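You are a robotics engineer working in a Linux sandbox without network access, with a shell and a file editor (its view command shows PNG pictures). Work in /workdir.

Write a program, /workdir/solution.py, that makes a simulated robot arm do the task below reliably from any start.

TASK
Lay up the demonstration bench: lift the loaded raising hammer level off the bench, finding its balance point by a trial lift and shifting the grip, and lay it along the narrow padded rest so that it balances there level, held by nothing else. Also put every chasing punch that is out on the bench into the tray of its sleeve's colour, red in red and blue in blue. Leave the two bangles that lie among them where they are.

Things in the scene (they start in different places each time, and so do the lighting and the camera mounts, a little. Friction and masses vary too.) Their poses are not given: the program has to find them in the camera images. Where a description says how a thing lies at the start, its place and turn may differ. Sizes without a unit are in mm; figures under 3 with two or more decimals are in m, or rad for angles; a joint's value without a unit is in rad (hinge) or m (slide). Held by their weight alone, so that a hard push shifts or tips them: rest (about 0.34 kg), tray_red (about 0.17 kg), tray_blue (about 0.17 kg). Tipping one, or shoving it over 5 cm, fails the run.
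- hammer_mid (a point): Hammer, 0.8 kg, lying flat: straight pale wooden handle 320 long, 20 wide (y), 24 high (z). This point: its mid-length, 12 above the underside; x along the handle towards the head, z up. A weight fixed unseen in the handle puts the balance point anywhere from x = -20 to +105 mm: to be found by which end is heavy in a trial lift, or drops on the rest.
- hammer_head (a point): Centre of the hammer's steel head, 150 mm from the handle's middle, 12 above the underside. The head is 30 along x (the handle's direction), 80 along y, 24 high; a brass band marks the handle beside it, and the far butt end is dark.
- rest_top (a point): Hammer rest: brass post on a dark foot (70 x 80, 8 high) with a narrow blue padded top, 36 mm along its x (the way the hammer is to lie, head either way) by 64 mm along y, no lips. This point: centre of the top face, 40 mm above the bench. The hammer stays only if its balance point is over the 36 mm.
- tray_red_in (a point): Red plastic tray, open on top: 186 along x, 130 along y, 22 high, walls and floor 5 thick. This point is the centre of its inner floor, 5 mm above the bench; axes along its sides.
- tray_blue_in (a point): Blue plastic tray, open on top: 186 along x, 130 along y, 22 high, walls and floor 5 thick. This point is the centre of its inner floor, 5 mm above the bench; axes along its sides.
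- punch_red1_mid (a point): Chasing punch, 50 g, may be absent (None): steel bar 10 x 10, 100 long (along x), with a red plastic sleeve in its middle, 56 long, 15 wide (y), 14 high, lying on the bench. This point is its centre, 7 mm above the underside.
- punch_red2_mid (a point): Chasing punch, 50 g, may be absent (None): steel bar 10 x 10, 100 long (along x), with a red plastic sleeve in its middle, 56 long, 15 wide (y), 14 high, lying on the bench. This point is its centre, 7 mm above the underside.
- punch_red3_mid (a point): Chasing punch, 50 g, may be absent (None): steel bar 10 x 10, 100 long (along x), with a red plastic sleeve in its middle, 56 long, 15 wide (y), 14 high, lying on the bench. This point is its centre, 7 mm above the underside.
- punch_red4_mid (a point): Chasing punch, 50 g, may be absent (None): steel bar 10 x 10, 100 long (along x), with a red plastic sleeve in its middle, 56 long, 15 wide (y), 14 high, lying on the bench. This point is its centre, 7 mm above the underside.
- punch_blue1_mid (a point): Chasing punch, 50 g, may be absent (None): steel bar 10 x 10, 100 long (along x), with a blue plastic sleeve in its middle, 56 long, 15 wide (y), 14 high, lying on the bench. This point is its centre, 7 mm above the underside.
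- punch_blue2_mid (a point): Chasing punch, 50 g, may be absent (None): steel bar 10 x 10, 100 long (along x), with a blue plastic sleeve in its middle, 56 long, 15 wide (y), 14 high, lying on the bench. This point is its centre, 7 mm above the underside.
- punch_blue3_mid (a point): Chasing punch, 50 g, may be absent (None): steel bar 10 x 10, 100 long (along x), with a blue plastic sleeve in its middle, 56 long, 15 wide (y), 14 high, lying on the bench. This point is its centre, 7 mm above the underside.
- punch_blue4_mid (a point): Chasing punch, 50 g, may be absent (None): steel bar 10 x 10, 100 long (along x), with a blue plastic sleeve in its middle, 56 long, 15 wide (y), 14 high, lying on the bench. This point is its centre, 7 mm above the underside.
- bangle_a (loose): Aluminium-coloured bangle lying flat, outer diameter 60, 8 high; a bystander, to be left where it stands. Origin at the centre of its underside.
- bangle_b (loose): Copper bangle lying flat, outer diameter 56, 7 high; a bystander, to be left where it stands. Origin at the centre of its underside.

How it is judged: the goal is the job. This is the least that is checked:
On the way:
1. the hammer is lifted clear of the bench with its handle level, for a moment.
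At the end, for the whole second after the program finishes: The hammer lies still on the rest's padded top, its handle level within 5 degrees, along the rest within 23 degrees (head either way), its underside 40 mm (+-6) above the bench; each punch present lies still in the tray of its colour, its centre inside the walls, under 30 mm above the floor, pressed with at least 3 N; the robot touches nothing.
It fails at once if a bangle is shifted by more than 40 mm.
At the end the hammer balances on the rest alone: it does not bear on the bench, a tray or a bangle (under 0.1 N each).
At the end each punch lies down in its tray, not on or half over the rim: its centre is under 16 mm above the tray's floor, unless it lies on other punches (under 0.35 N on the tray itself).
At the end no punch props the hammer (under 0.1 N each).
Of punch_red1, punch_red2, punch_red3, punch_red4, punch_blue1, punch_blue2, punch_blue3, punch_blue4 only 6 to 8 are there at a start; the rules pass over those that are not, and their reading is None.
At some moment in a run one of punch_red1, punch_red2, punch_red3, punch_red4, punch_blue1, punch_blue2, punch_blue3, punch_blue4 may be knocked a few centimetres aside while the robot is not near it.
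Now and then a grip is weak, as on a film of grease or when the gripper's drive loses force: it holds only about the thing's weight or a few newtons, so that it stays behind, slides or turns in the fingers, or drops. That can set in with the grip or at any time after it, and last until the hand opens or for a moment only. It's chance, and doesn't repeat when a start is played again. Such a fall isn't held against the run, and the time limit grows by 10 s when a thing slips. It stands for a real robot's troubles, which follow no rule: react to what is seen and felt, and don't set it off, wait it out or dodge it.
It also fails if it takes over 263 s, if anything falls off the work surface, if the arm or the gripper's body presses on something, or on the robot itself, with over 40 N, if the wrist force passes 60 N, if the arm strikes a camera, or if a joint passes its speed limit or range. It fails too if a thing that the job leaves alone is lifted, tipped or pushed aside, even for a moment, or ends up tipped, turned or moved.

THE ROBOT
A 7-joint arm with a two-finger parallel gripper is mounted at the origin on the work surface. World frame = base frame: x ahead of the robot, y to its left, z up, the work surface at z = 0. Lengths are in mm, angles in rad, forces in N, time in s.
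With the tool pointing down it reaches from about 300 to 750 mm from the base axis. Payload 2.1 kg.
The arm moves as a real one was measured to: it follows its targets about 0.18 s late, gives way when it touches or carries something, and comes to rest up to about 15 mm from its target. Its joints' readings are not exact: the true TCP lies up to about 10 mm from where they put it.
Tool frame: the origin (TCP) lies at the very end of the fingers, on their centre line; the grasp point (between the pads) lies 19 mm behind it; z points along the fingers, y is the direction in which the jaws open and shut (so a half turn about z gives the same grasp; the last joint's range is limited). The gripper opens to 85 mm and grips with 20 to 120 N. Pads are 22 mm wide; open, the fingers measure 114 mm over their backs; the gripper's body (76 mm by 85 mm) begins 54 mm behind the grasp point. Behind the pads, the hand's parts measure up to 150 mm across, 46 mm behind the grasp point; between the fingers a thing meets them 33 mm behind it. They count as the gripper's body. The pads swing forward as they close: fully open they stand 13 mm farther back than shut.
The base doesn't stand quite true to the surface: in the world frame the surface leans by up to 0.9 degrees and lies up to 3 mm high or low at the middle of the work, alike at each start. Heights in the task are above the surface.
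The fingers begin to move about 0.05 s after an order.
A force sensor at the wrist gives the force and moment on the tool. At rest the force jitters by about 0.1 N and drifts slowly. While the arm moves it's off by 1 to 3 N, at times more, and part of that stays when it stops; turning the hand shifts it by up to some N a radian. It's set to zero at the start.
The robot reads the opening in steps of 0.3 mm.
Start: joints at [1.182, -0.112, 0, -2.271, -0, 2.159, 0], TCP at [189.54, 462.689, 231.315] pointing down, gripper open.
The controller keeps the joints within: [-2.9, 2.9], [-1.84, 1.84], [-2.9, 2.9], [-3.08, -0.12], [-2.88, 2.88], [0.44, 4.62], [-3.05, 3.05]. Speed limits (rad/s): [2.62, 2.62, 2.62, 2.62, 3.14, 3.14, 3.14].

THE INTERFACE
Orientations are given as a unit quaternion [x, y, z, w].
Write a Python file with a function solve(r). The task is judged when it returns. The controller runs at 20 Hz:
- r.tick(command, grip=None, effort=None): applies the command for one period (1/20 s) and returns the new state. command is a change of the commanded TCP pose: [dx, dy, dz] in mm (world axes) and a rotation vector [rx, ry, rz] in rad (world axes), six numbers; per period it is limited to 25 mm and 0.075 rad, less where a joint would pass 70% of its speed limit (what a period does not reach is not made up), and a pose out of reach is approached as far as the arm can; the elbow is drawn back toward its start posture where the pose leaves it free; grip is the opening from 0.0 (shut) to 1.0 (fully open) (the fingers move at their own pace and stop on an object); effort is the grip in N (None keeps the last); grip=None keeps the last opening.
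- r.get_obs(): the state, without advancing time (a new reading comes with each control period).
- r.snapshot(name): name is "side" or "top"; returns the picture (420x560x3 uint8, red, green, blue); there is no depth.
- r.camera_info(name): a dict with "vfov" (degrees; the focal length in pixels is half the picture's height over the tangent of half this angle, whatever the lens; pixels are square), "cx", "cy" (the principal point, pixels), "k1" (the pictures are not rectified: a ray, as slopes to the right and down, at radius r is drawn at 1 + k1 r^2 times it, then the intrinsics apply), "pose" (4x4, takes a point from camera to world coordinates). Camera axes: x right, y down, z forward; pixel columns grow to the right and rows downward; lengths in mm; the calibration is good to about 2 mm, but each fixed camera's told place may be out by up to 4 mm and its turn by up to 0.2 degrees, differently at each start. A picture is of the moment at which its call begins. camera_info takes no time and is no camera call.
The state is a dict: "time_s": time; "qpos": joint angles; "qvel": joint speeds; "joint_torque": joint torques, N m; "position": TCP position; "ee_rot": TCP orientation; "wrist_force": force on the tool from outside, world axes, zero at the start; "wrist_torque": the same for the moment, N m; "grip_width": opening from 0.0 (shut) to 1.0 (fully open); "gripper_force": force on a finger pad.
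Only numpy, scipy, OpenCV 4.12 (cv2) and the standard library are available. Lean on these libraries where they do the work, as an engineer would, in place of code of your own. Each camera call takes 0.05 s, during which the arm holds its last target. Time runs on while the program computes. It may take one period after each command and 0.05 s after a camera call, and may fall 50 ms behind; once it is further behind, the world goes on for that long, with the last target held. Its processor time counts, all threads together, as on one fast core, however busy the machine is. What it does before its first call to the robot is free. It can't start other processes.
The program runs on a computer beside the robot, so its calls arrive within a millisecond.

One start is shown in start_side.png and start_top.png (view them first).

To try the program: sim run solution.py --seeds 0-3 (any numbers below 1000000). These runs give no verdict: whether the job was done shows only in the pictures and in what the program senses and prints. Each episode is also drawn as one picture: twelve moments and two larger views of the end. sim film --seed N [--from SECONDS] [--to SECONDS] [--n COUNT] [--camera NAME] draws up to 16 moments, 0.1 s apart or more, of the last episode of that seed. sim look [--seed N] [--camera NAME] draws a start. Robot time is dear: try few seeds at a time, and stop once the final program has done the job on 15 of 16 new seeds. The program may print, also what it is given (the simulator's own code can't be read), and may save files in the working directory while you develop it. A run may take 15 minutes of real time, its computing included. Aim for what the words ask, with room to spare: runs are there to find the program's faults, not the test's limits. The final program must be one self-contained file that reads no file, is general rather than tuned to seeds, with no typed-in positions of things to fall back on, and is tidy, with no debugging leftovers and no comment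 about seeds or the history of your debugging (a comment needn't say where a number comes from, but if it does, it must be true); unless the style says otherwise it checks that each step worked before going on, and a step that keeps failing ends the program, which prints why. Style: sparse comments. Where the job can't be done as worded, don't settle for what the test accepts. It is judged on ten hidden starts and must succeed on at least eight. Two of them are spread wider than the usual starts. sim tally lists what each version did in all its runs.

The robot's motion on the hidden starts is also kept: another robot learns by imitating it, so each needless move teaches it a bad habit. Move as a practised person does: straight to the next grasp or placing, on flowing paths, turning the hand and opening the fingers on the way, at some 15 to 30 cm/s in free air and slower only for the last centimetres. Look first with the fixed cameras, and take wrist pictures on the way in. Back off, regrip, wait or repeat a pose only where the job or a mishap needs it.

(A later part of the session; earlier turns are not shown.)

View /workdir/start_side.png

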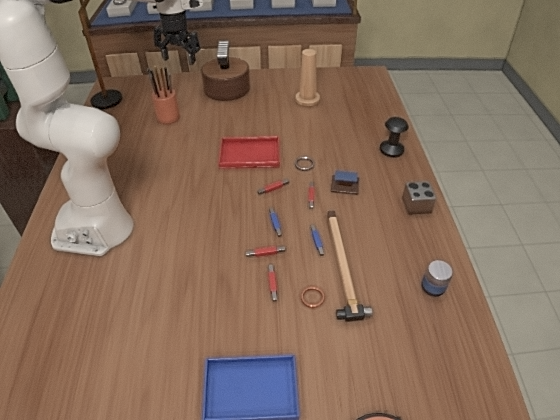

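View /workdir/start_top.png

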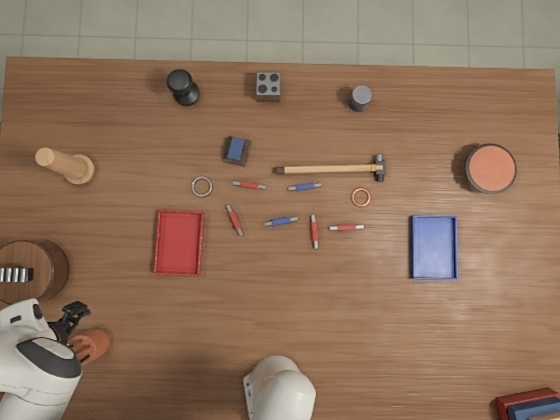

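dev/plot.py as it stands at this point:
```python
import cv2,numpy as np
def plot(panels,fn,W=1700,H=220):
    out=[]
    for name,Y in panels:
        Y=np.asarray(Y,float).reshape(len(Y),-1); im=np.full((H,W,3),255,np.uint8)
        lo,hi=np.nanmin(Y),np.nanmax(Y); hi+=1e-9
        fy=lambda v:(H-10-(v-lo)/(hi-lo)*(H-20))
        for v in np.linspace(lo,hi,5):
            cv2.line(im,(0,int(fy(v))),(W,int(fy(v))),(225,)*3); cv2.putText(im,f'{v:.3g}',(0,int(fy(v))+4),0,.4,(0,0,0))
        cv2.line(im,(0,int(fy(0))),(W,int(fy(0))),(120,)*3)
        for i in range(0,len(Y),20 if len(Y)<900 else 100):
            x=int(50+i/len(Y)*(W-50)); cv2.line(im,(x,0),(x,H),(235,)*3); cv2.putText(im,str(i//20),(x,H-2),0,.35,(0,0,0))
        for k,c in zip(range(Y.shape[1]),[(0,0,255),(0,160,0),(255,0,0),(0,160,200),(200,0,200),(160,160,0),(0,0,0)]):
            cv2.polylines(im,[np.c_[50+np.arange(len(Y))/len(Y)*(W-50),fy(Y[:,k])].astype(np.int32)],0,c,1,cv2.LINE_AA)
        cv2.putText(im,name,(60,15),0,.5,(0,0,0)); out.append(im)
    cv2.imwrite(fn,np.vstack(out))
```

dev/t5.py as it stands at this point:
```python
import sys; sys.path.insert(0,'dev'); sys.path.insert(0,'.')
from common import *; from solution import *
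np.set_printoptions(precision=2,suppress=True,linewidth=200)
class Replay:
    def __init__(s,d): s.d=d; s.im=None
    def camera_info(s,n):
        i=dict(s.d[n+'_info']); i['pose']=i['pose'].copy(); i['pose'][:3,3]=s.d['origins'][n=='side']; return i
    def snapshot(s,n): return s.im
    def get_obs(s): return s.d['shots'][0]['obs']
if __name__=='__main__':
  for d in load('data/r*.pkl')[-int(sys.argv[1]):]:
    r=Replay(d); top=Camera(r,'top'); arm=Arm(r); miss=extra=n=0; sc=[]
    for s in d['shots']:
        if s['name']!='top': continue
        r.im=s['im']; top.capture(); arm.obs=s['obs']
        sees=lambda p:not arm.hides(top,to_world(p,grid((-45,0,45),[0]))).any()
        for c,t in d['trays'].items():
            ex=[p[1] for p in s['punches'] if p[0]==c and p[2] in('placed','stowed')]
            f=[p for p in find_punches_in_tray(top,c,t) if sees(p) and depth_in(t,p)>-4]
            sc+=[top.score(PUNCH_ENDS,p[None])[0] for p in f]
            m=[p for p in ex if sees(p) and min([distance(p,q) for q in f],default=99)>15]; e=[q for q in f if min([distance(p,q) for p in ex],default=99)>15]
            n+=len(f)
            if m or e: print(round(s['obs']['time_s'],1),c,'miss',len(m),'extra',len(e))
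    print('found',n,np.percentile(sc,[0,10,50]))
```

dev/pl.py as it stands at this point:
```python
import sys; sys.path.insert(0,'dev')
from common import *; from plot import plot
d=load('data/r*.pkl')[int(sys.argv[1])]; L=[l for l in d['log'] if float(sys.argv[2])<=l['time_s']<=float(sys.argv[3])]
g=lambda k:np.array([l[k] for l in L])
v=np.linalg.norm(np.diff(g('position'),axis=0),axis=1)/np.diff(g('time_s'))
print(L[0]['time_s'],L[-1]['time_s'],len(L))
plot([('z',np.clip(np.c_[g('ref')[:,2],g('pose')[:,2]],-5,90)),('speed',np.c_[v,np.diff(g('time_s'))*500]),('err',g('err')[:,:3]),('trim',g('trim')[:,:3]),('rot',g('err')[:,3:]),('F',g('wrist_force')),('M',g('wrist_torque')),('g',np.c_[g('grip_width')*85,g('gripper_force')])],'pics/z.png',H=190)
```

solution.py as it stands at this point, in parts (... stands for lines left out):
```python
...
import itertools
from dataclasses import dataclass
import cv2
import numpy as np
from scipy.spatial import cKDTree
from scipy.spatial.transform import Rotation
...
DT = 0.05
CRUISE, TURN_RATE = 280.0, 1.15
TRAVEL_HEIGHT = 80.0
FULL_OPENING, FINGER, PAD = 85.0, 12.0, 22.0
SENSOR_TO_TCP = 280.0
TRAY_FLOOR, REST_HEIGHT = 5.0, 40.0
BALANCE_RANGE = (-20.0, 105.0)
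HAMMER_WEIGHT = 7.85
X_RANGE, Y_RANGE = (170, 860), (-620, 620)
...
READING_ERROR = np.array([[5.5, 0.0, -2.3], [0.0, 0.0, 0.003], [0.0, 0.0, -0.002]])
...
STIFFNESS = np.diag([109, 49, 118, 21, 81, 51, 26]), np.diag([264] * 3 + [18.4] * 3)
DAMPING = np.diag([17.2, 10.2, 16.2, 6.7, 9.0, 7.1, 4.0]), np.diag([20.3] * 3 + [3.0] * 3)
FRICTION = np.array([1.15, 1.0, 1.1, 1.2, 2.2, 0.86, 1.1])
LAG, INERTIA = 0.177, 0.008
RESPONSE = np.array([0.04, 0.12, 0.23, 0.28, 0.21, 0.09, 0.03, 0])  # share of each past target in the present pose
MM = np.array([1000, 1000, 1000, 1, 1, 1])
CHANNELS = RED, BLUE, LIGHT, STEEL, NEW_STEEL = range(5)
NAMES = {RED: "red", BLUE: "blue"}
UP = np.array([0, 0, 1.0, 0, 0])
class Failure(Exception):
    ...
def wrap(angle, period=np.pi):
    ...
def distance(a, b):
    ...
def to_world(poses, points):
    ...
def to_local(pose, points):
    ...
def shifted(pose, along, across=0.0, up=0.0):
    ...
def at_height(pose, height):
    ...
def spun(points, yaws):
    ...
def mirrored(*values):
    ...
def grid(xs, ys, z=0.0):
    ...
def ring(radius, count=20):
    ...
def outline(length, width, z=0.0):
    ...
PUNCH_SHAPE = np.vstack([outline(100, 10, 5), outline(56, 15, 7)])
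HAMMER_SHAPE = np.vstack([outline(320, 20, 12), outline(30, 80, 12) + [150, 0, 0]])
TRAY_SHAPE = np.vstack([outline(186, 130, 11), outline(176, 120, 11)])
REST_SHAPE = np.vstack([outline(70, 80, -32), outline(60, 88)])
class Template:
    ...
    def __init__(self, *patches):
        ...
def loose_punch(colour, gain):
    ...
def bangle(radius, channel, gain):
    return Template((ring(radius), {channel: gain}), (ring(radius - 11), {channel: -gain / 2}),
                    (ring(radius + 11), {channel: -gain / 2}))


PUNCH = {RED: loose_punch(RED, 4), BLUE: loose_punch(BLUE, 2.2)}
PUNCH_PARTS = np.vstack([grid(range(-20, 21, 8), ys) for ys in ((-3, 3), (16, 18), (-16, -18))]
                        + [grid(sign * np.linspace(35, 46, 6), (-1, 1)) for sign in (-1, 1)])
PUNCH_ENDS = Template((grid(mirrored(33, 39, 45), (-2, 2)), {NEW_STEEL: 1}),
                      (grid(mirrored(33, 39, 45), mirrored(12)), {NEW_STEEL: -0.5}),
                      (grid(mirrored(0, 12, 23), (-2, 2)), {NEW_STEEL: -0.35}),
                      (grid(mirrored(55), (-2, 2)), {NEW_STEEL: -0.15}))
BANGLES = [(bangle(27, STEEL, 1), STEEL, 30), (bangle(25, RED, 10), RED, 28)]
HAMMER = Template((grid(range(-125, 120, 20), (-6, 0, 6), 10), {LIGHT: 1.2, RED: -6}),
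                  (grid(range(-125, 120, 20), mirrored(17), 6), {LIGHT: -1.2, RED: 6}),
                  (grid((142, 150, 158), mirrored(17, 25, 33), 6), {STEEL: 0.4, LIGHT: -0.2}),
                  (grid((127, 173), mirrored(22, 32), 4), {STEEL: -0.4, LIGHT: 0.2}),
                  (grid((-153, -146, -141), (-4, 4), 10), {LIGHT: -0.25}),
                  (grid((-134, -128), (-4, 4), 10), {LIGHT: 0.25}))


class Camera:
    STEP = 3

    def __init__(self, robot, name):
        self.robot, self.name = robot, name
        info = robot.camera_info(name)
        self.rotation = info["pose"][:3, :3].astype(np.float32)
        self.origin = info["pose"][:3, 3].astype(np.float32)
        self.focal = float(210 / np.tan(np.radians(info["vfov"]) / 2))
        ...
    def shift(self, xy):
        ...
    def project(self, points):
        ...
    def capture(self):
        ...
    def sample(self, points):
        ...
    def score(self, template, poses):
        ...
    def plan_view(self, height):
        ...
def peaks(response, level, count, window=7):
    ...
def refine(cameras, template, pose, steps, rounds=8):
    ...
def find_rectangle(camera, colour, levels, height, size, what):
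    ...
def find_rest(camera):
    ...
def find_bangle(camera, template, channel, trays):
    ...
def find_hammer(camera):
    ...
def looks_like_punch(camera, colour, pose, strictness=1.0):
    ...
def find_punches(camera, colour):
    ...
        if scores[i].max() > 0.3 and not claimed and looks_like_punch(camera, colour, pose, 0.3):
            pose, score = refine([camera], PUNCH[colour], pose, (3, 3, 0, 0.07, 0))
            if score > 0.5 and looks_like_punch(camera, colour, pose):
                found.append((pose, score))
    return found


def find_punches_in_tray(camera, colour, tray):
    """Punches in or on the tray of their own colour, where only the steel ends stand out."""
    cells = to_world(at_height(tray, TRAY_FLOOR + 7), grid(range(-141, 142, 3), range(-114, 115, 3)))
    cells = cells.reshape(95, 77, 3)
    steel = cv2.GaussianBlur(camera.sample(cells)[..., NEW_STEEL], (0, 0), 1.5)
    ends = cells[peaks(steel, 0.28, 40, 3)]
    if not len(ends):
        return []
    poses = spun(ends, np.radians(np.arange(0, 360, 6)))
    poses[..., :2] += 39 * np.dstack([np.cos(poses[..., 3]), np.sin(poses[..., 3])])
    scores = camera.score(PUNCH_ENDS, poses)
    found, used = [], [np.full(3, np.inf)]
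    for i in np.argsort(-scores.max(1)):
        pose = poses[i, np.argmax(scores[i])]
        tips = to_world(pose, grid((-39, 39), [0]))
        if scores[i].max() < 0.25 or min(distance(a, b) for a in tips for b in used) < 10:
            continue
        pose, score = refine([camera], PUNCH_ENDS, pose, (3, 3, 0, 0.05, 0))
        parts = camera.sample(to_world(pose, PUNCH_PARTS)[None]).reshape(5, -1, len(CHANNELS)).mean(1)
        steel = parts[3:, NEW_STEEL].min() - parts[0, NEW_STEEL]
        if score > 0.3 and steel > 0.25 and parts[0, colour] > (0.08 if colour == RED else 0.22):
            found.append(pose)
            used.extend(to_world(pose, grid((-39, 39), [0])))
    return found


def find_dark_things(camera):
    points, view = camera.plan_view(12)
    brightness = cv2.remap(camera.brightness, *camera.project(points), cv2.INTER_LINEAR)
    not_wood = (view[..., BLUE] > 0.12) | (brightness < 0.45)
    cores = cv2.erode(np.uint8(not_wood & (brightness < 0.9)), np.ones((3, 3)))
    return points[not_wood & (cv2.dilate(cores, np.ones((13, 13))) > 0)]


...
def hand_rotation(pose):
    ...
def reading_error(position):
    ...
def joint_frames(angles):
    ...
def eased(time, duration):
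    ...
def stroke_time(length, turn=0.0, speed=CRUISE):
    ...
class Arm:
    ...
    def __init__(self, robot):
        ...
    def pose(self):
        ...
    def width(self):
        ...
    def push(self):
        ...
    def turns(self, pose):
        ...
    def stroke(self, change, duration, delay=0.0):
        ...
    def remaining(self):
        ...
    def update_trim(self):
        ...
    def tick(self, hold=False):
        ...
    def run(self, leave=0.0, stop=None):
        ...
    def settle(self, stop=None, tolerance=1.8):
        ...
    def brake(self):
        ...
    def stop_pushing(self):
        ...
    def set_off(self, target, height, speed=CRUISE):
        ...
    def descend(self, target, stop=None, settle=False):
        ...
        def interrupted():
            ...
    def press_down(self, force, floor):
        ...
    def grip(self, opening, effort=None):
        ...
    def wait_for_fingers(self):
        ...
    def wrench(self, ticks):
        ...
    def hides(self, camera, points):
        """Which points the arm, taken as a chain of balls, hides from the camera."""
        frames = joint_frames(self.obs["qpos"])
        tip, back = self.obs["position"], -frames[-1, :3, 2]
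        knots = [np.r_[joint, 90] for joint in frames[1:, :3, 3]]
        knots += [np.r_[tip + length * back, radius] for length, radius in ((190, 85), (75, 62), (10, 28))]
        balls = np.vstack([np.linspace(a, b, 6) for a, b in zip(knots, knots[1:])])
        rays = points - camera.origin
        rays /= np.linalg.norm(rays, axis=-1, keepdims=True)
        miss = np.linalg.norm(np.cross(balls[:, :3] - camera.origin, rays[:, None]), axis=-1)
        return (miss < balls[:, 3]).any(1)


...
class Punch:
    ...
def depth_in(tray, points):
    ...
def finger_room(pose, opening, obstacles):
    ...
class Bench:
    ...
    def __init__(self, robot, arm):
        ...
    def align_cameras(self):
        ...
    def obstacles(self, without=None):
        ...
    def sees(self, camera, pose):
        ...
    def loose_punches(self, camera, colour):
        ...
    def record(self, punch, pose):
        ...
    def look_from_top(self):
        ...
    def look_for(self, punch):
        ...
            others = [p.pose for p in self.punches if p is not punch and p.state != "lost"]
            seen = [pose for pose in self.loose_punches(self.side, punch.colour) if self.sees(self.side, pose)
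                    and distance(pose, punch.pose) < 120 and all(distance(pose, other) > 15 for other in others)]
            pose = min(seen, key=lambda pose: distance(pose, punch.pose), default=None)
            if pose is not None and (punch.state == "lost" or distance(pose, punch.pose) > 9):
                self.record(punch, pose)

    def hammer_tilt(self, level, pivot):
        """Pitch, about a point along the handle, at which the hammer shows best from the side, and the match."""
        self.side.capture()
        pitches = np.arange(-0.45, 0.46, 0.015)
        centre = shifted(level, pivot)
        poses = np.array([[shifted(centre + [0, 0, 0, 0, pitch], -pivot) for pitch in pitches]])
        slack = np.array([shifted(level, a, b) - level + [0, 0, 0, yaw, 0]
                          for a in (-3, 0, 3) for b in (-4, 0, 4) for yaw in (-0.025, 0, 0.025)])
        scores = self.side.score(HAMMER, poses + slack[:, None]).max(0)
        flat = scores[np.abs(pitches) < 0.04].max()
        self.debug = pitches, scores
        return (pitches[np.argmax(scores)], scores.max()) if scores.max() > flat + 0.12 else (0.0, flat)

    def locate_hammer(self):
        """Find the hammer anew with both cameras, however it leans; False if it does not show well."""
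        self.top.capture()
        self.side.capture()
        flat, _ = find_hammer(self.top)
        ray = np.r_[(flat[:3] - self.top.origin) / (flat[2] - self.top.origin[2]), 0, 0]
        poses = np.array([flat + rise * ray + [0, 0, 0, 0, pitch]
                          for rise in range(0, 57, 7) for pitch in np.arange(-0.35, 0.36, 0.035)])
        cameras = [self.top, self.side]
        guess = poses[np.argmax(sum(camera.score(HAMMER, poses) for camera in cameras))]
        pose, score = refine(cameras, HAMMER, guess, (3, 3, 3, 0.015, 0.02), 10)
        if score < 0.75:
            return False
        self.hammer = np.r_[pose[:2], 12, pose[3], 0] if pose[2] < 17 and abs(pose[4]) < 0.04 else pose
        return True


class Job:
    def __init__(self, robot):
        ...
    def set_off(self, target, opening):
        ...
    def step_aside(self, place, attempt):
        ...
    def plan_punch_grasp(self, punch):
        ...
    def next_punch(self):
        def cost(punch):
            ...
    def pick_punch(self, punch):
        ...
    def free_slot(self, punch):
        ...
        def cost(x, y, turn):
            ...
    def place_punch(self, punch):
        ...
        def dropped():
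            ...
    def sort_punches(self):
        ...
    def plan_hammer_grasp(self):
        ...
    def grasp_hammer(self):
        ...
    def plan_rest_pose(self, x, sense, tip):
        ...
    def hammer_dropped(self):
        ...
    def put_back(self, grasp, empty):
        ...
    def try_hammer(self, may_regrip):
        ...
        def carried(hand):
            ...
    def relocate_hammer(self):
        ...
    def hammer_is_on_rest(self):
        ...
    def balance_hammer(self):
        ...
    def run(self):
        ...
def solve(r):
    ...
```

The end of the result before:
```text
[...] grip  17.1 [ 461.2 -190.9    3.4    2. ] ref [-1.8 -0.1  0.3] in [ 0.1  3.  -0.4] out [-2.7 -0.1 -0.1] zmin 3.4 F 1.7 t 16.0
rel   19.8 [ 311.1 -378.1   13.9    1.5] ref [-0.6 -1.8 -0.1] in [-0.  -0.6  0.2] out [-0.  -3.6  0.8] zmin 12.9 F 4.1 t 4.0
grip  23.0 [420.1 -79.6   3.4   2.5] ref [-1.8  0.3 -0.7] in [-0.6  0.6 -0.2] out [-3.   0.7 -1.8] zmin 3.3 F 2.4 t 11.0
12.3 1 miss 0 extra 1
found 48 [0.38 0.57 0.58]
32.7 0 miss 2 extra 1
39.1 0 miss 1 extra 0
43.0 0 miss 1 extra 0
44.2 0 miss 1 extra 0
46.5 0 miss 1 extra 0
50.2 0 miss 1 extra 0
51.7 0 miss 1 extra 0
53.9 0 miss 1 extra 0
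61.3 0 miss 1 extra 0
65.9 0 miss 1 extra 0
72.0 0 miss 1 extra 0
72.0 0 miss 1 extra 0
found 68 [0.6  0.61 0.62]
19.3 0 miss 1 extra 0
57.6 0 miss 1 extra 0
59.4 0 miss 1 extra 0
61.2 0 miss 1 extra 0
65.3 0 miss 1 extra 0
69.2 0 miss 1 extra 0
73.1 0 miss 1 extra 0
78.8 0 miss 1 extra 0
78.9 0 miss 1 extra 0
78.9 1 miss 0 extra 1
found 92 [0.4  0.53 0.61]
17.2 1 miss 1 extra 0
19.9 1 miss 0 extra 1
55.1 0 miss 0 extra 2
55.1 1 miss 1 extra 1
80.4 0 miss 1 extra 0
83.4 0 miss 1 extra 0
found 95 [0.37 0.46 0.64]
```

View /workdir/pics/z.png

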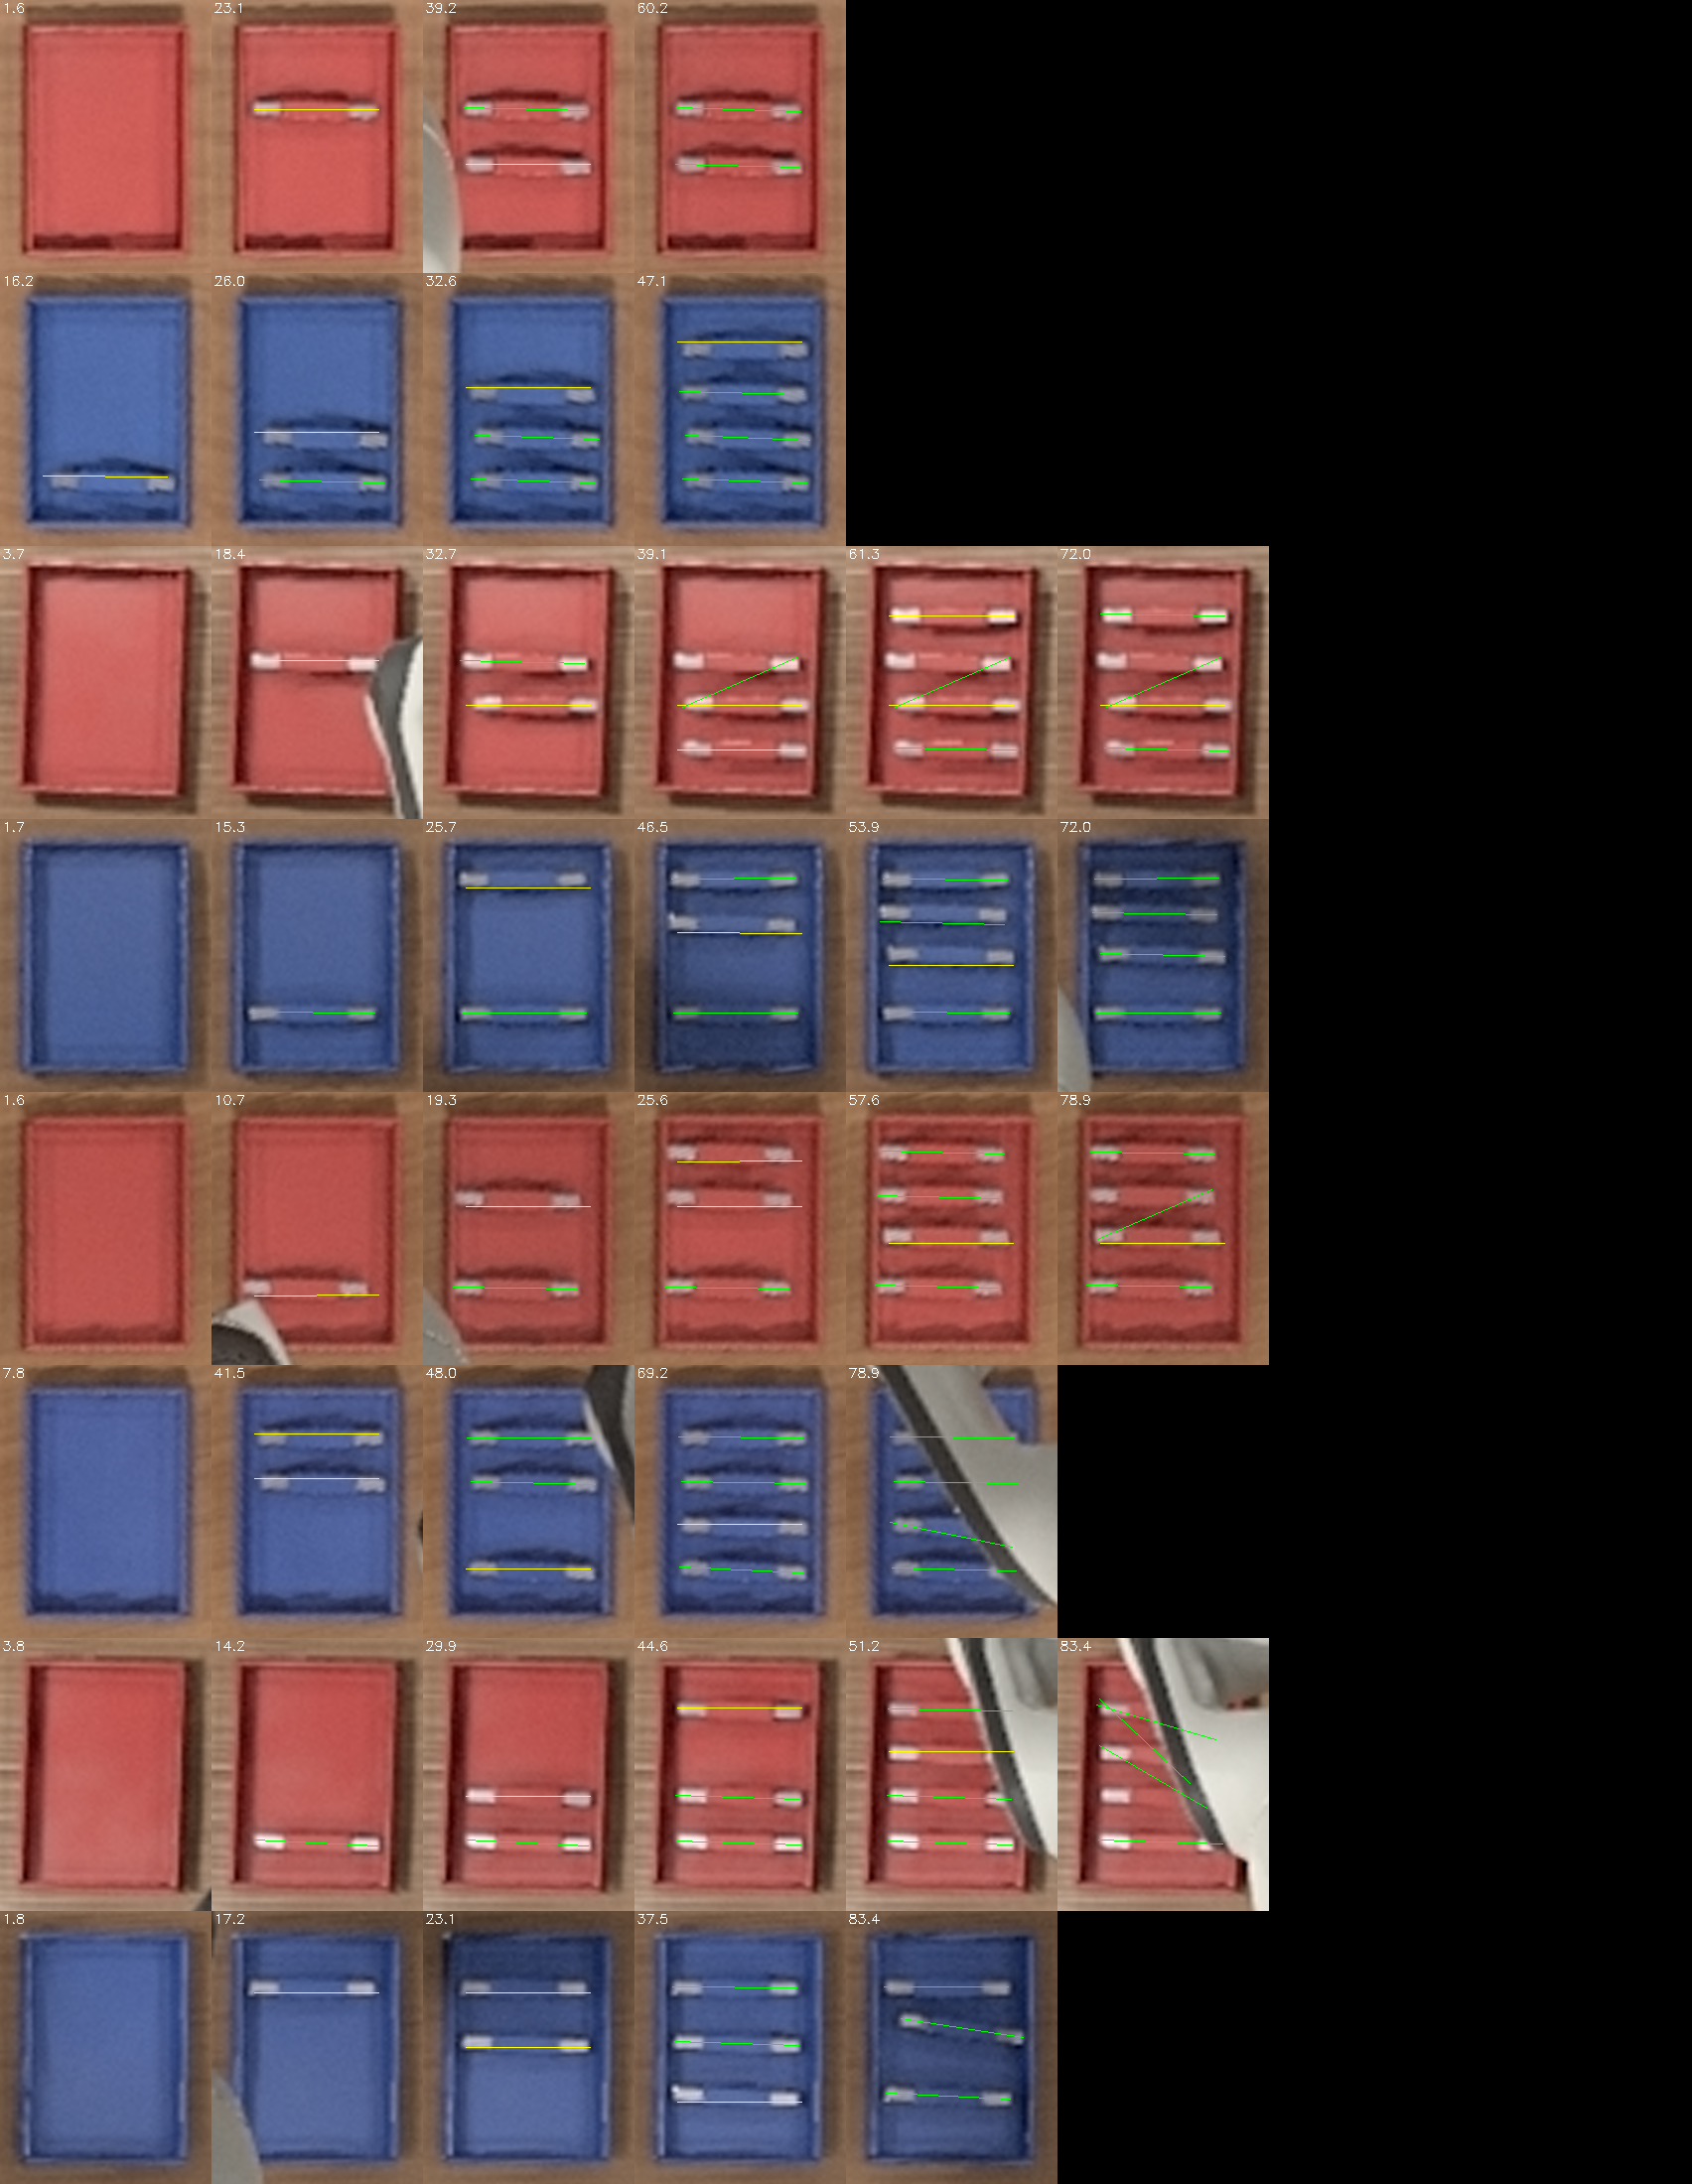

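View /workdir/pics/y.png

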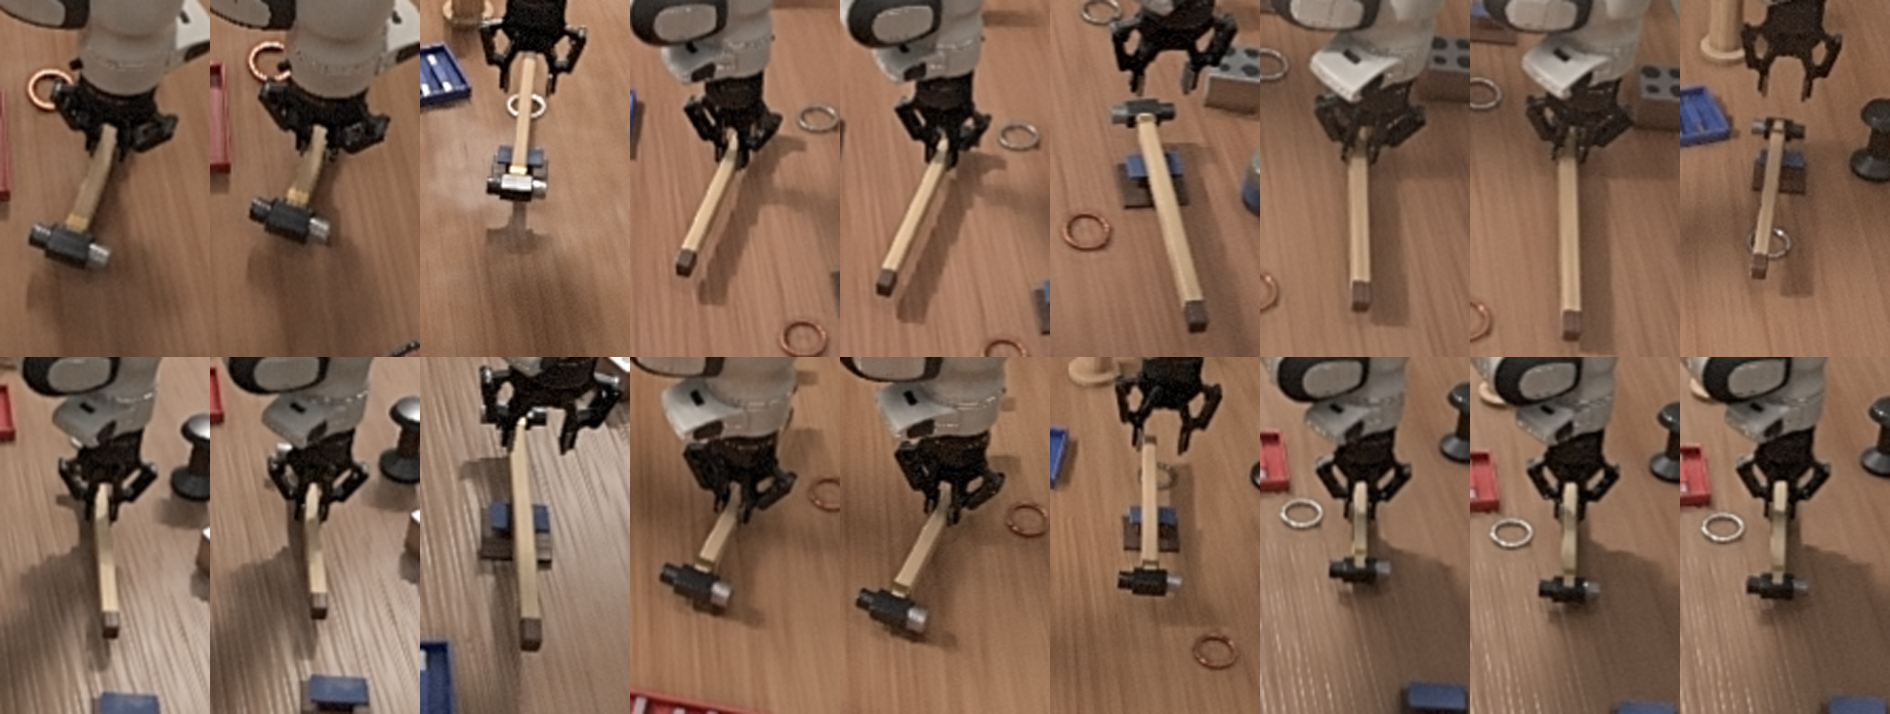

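```bash
cd /workdir; python3 - <<'E'
s=open('solution.py').read()
def rep(a,b):
    global s
    assert a in s,a
    s=s.replace(a,b)
a=s.index('PUNCH_ENDS = '); b=s.index('BANGLES = ')
s=s[:a]+'''PUNCH_ENDS = Template((grid(mirrored(31, 39, 47), (-2, 2)), {NEW_STEEL: 1}),
                      (grid(mirrored(31, 47), mirrored(8, 12)), {NEW_STEEL: -0.6}),
                      (grid(mirrored(0, 12, 24), (-2, 2)), {NEW_STEEL: -0.25}),
                      (grid(mirrored(54), (-2, 2)), {NEW_STEEL: -0.15}))
'''+s[b:]
rep('''

class Camera:''','''HAMMER_ENDS = {150: Template((grid((140, 150, 160), mirrored(14, 24, 34)), {STEEL: 1, LIGHT: -0.5}),
                             (grid((118, 182), mirrored(20, 32)), {STEEL: -1, LIGHT: 0.5})),
               -150: Template((grid((-156, -150, -143), (-5, 0, 5), 10), {LIGHT: -1.3, RED: 2}),
                              (grid((-133, -124, -114), (-5, 0, 5), 10), {LIGHT: 0.9, RED: -3}),
                              (grid((-156, -143), mirrored(20), 6), {LIGHT: 0.4, RED: 1}))}


class Camera:''')
a=s.index('    found, used = [], [np.full'); b=s.index('def find_dark_things')
s=s[:a]+'''    best = np.argsort(-scores.max(1))[:14]
    guesses = [poses[i, np.argmax(scores[i])] for i in best if scores[i].max() > 0.2] + list(expected)
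    matches = [refine([camera], PUNCH_ENDS, pose, (3, 3, 0, 0.06, 0), 7) for pose in guesses]
    found, used = [], [np.full(3, np.inf)]
    for pose, score in sorted(matches, key=lambda match: -match[1]):
        tips = to_world(pose, grid((-39, 39), [0]))
        parts = camera.sample(to_world(pose, PUNCH_PARTS)[None]).reshape(5, -1, len(CHANNELS)).mean(1)
        if (score > 0.3 and min(distance(a, b) for a in tips for b in used) > 8
                and parts[3:, NEW_STEEL].min() > parts[0, NEW_STEEL] + 0.25
                and parts[0, colour] > (0.08 if colour == RED else 0.22)):
            found.append(pose)
            used.extend(tips)
    return found


'''+s[b:]
rep("def find_punches_in_tray(camera, colour, tray):","def find_punches_in_tray(camera, colour, tray, expected=()):")
rep("        rays = points - camera.origin\n","""        forearm = [np.r_[(frames[4] @ [0, y, z, 1])[:3], 68] for y, z in ((30, -260), (85, -110), (90, 0))]
        balls = np.vstack([balls] + [np.linspace(a, b, 4) for a, b in zip(forearm, forearm[1:])])
        rays = points - camera.origin
""")
a=s.index('    def hammer_tilt('); b=s.index('    def locate_hammer')
s=s[:a]+'''    def hammer_tilt(self, level, pivot):
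        """Pitch about a point along the handle that best explains where the visible ends are, and the match."""
        self.side.capture()
        room = level[2] - 12 + 8
        pitches = np.linspace(-room / (160 + pivot), room / (165 - pivot), 31)
        centre = shifted(level, pivot)
        poses = np.array([[shifted(centre + [0, 0, 0, 0, pitch], -pivot) for pitch in pitches]])
        slack = np.array([shifted(level, a, b) - level for a in (-4, 0, 4) for b in (-8, -4, 0, 4, 8)])
        near = min(HAMMER_ENDS, key=lambda x: shifted(level, x)[1])
        ends = [x for x in HAMMER_ENDS if x == near or self.sees(self.side, shifted(level, x))]
        scores = np.mean([self.side.score(HAMMER_ENDS[x], poses + slack[:, None]).max(0) for x in ends], 0)
        flat = scores[np.abs(pitches) < 0.035].max()
        self.debug = pitches, scores, ends
        return (pitches[np.argmax(scores)], scores.max()) if scores.max() > flat + 0.15 else (0.0, flat)

'''+s[b:]
open('solution.py','w').write(s)
E
sed -i 's/find_punches_in_tray(top,c,t)/find_punches_in_tray(top,c,t,ex)/' dev/t5.py; OMP_NUM_THREADS=1 python3 dev/t5.py 7
cat > dev/t6.py <<'E'
from t5 import *; from plot import plot
ims=[]
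for d in load('data/r*.pkl')[1:]:
    r=Replay(d); arm=Arm(r); b=Bench.__new__(Bench); b.arm=arm; b.side=Camera(r,'side'); b.top=Camera(r,'top')
    S=[s for s in d['shots'][:-2] if s['name']=='side' and (s['obs']['gripper_force']>80 or s['obs']['position'][2]>130) and s['obs']['time_s']>30]
    for s in S[:2]+S[-1:]:
        r.im=s['im']; arm.obs=s['obs']; p=arm.pose; h=s['hammer'].copy(); x=to_local(h,p)[0]
        if h[2]==12: h[2]+=p[2]-4
        t=b.hammer_tilt(h,x); pi,sc,ends=b.debug; print(round(x),ends,np.array(t),pi[np.argmax(sc)].round(2),''.join(str(int(np.clip(v*10,0,9))) for v in sc),np.argmin(abs(pi)))
        # false belief: as if the hammer were tilted
    for s in [s for s in d['shots'] if s['name']=='top'][3::9][:2]+d['shots'][-1:]:
        arm.obs=s['obs']; c=b.top if s['name']=='top' else b.side; im=s['im'][...,::-1].copy(); P=grid(range(200,850,12),range(-600,600,12),10).astype(np.float32); hid=arm.hides(c,P)
        for u,v in zip(*c.project(P[hid])):
            if 0<=u<559 and 0<=v<419: im[int(v),int(u)]=(0,0,255)
        ims.append(im)
cv2.imwrite('pics/z.png',np.vstack([np.hstack(ims[i:i+3]) for i in range(6,18,3)]))
E
PYTHONPATH=dev python3 dev/t6.py
```

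View /workdir/pics/z.png

```text
52.7 0 miss 2 extra 2
58.1 0 miss 2 extra 2
63.4 0 miss 2 extra 2
63.5 0 miss 2 extra 2
found 48 [0.61 0.62 0.64]
42.5 1 miss 1 extra 1
52.9 1 miss 1 extra 1
found 54 [0.59 0.62 0.68]
40.7 1 miss 1 extra 1
found 83 [0.46 0.5  0.57]
found 47 [0.51 0.52 0.54]
39.1 0 miss 1 extra 1
43.0 0 miss 1 extra 1
44.2 0 miss 1 extra 1
46.5 0 miss 1 extra 1
50.2 0 miss 1 extra 1
51.7 0 miss 1 extra 1
53.9 0 miss 1 extra 1
61.3 0 miss 1 extra 1
65.9 0 miss 1 extra 1
72.0 0 miss 1 extra 1
72.0 0 miss 1 extra 1
found 79 [0.55 0.57 0.58]
19.3 0 miss 1 extra 0
59.4 0 miss 1 extra 1
61.2 0 miss 1 extra 1
65.3 0 miss 1 extra 1
69.2 0 miss 1 extra 1
73.1 0 miss 1 extra 1
78.8 0 miss 1 extra 1
78.9 0 miss 1 extra 1
found 88 [0.52 0.54 0.55]
17.2 1 miss 1 extra 0
55.1 1 miss 1 extra 1
found 70 [0.58 0.59 0.61]
Traceback (most recent call last):
  File "/workdir/dev/t6.py", line 1, in <module>
    from t5 import *; from plot import plot
    ^^^^^^^^^^^^^^^^
  File "/workdir/dev/t5.py", line 2, in <module>
    from common import *; from solution import *
    ^^^^^^^^^^^^^^^^^^^^
  File "/workdir/dev/common.py", line 1, in <module>
    import pickle,glob,cv2,numpy as np
ModuleNotFoundError: No module named 'cv2'
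```

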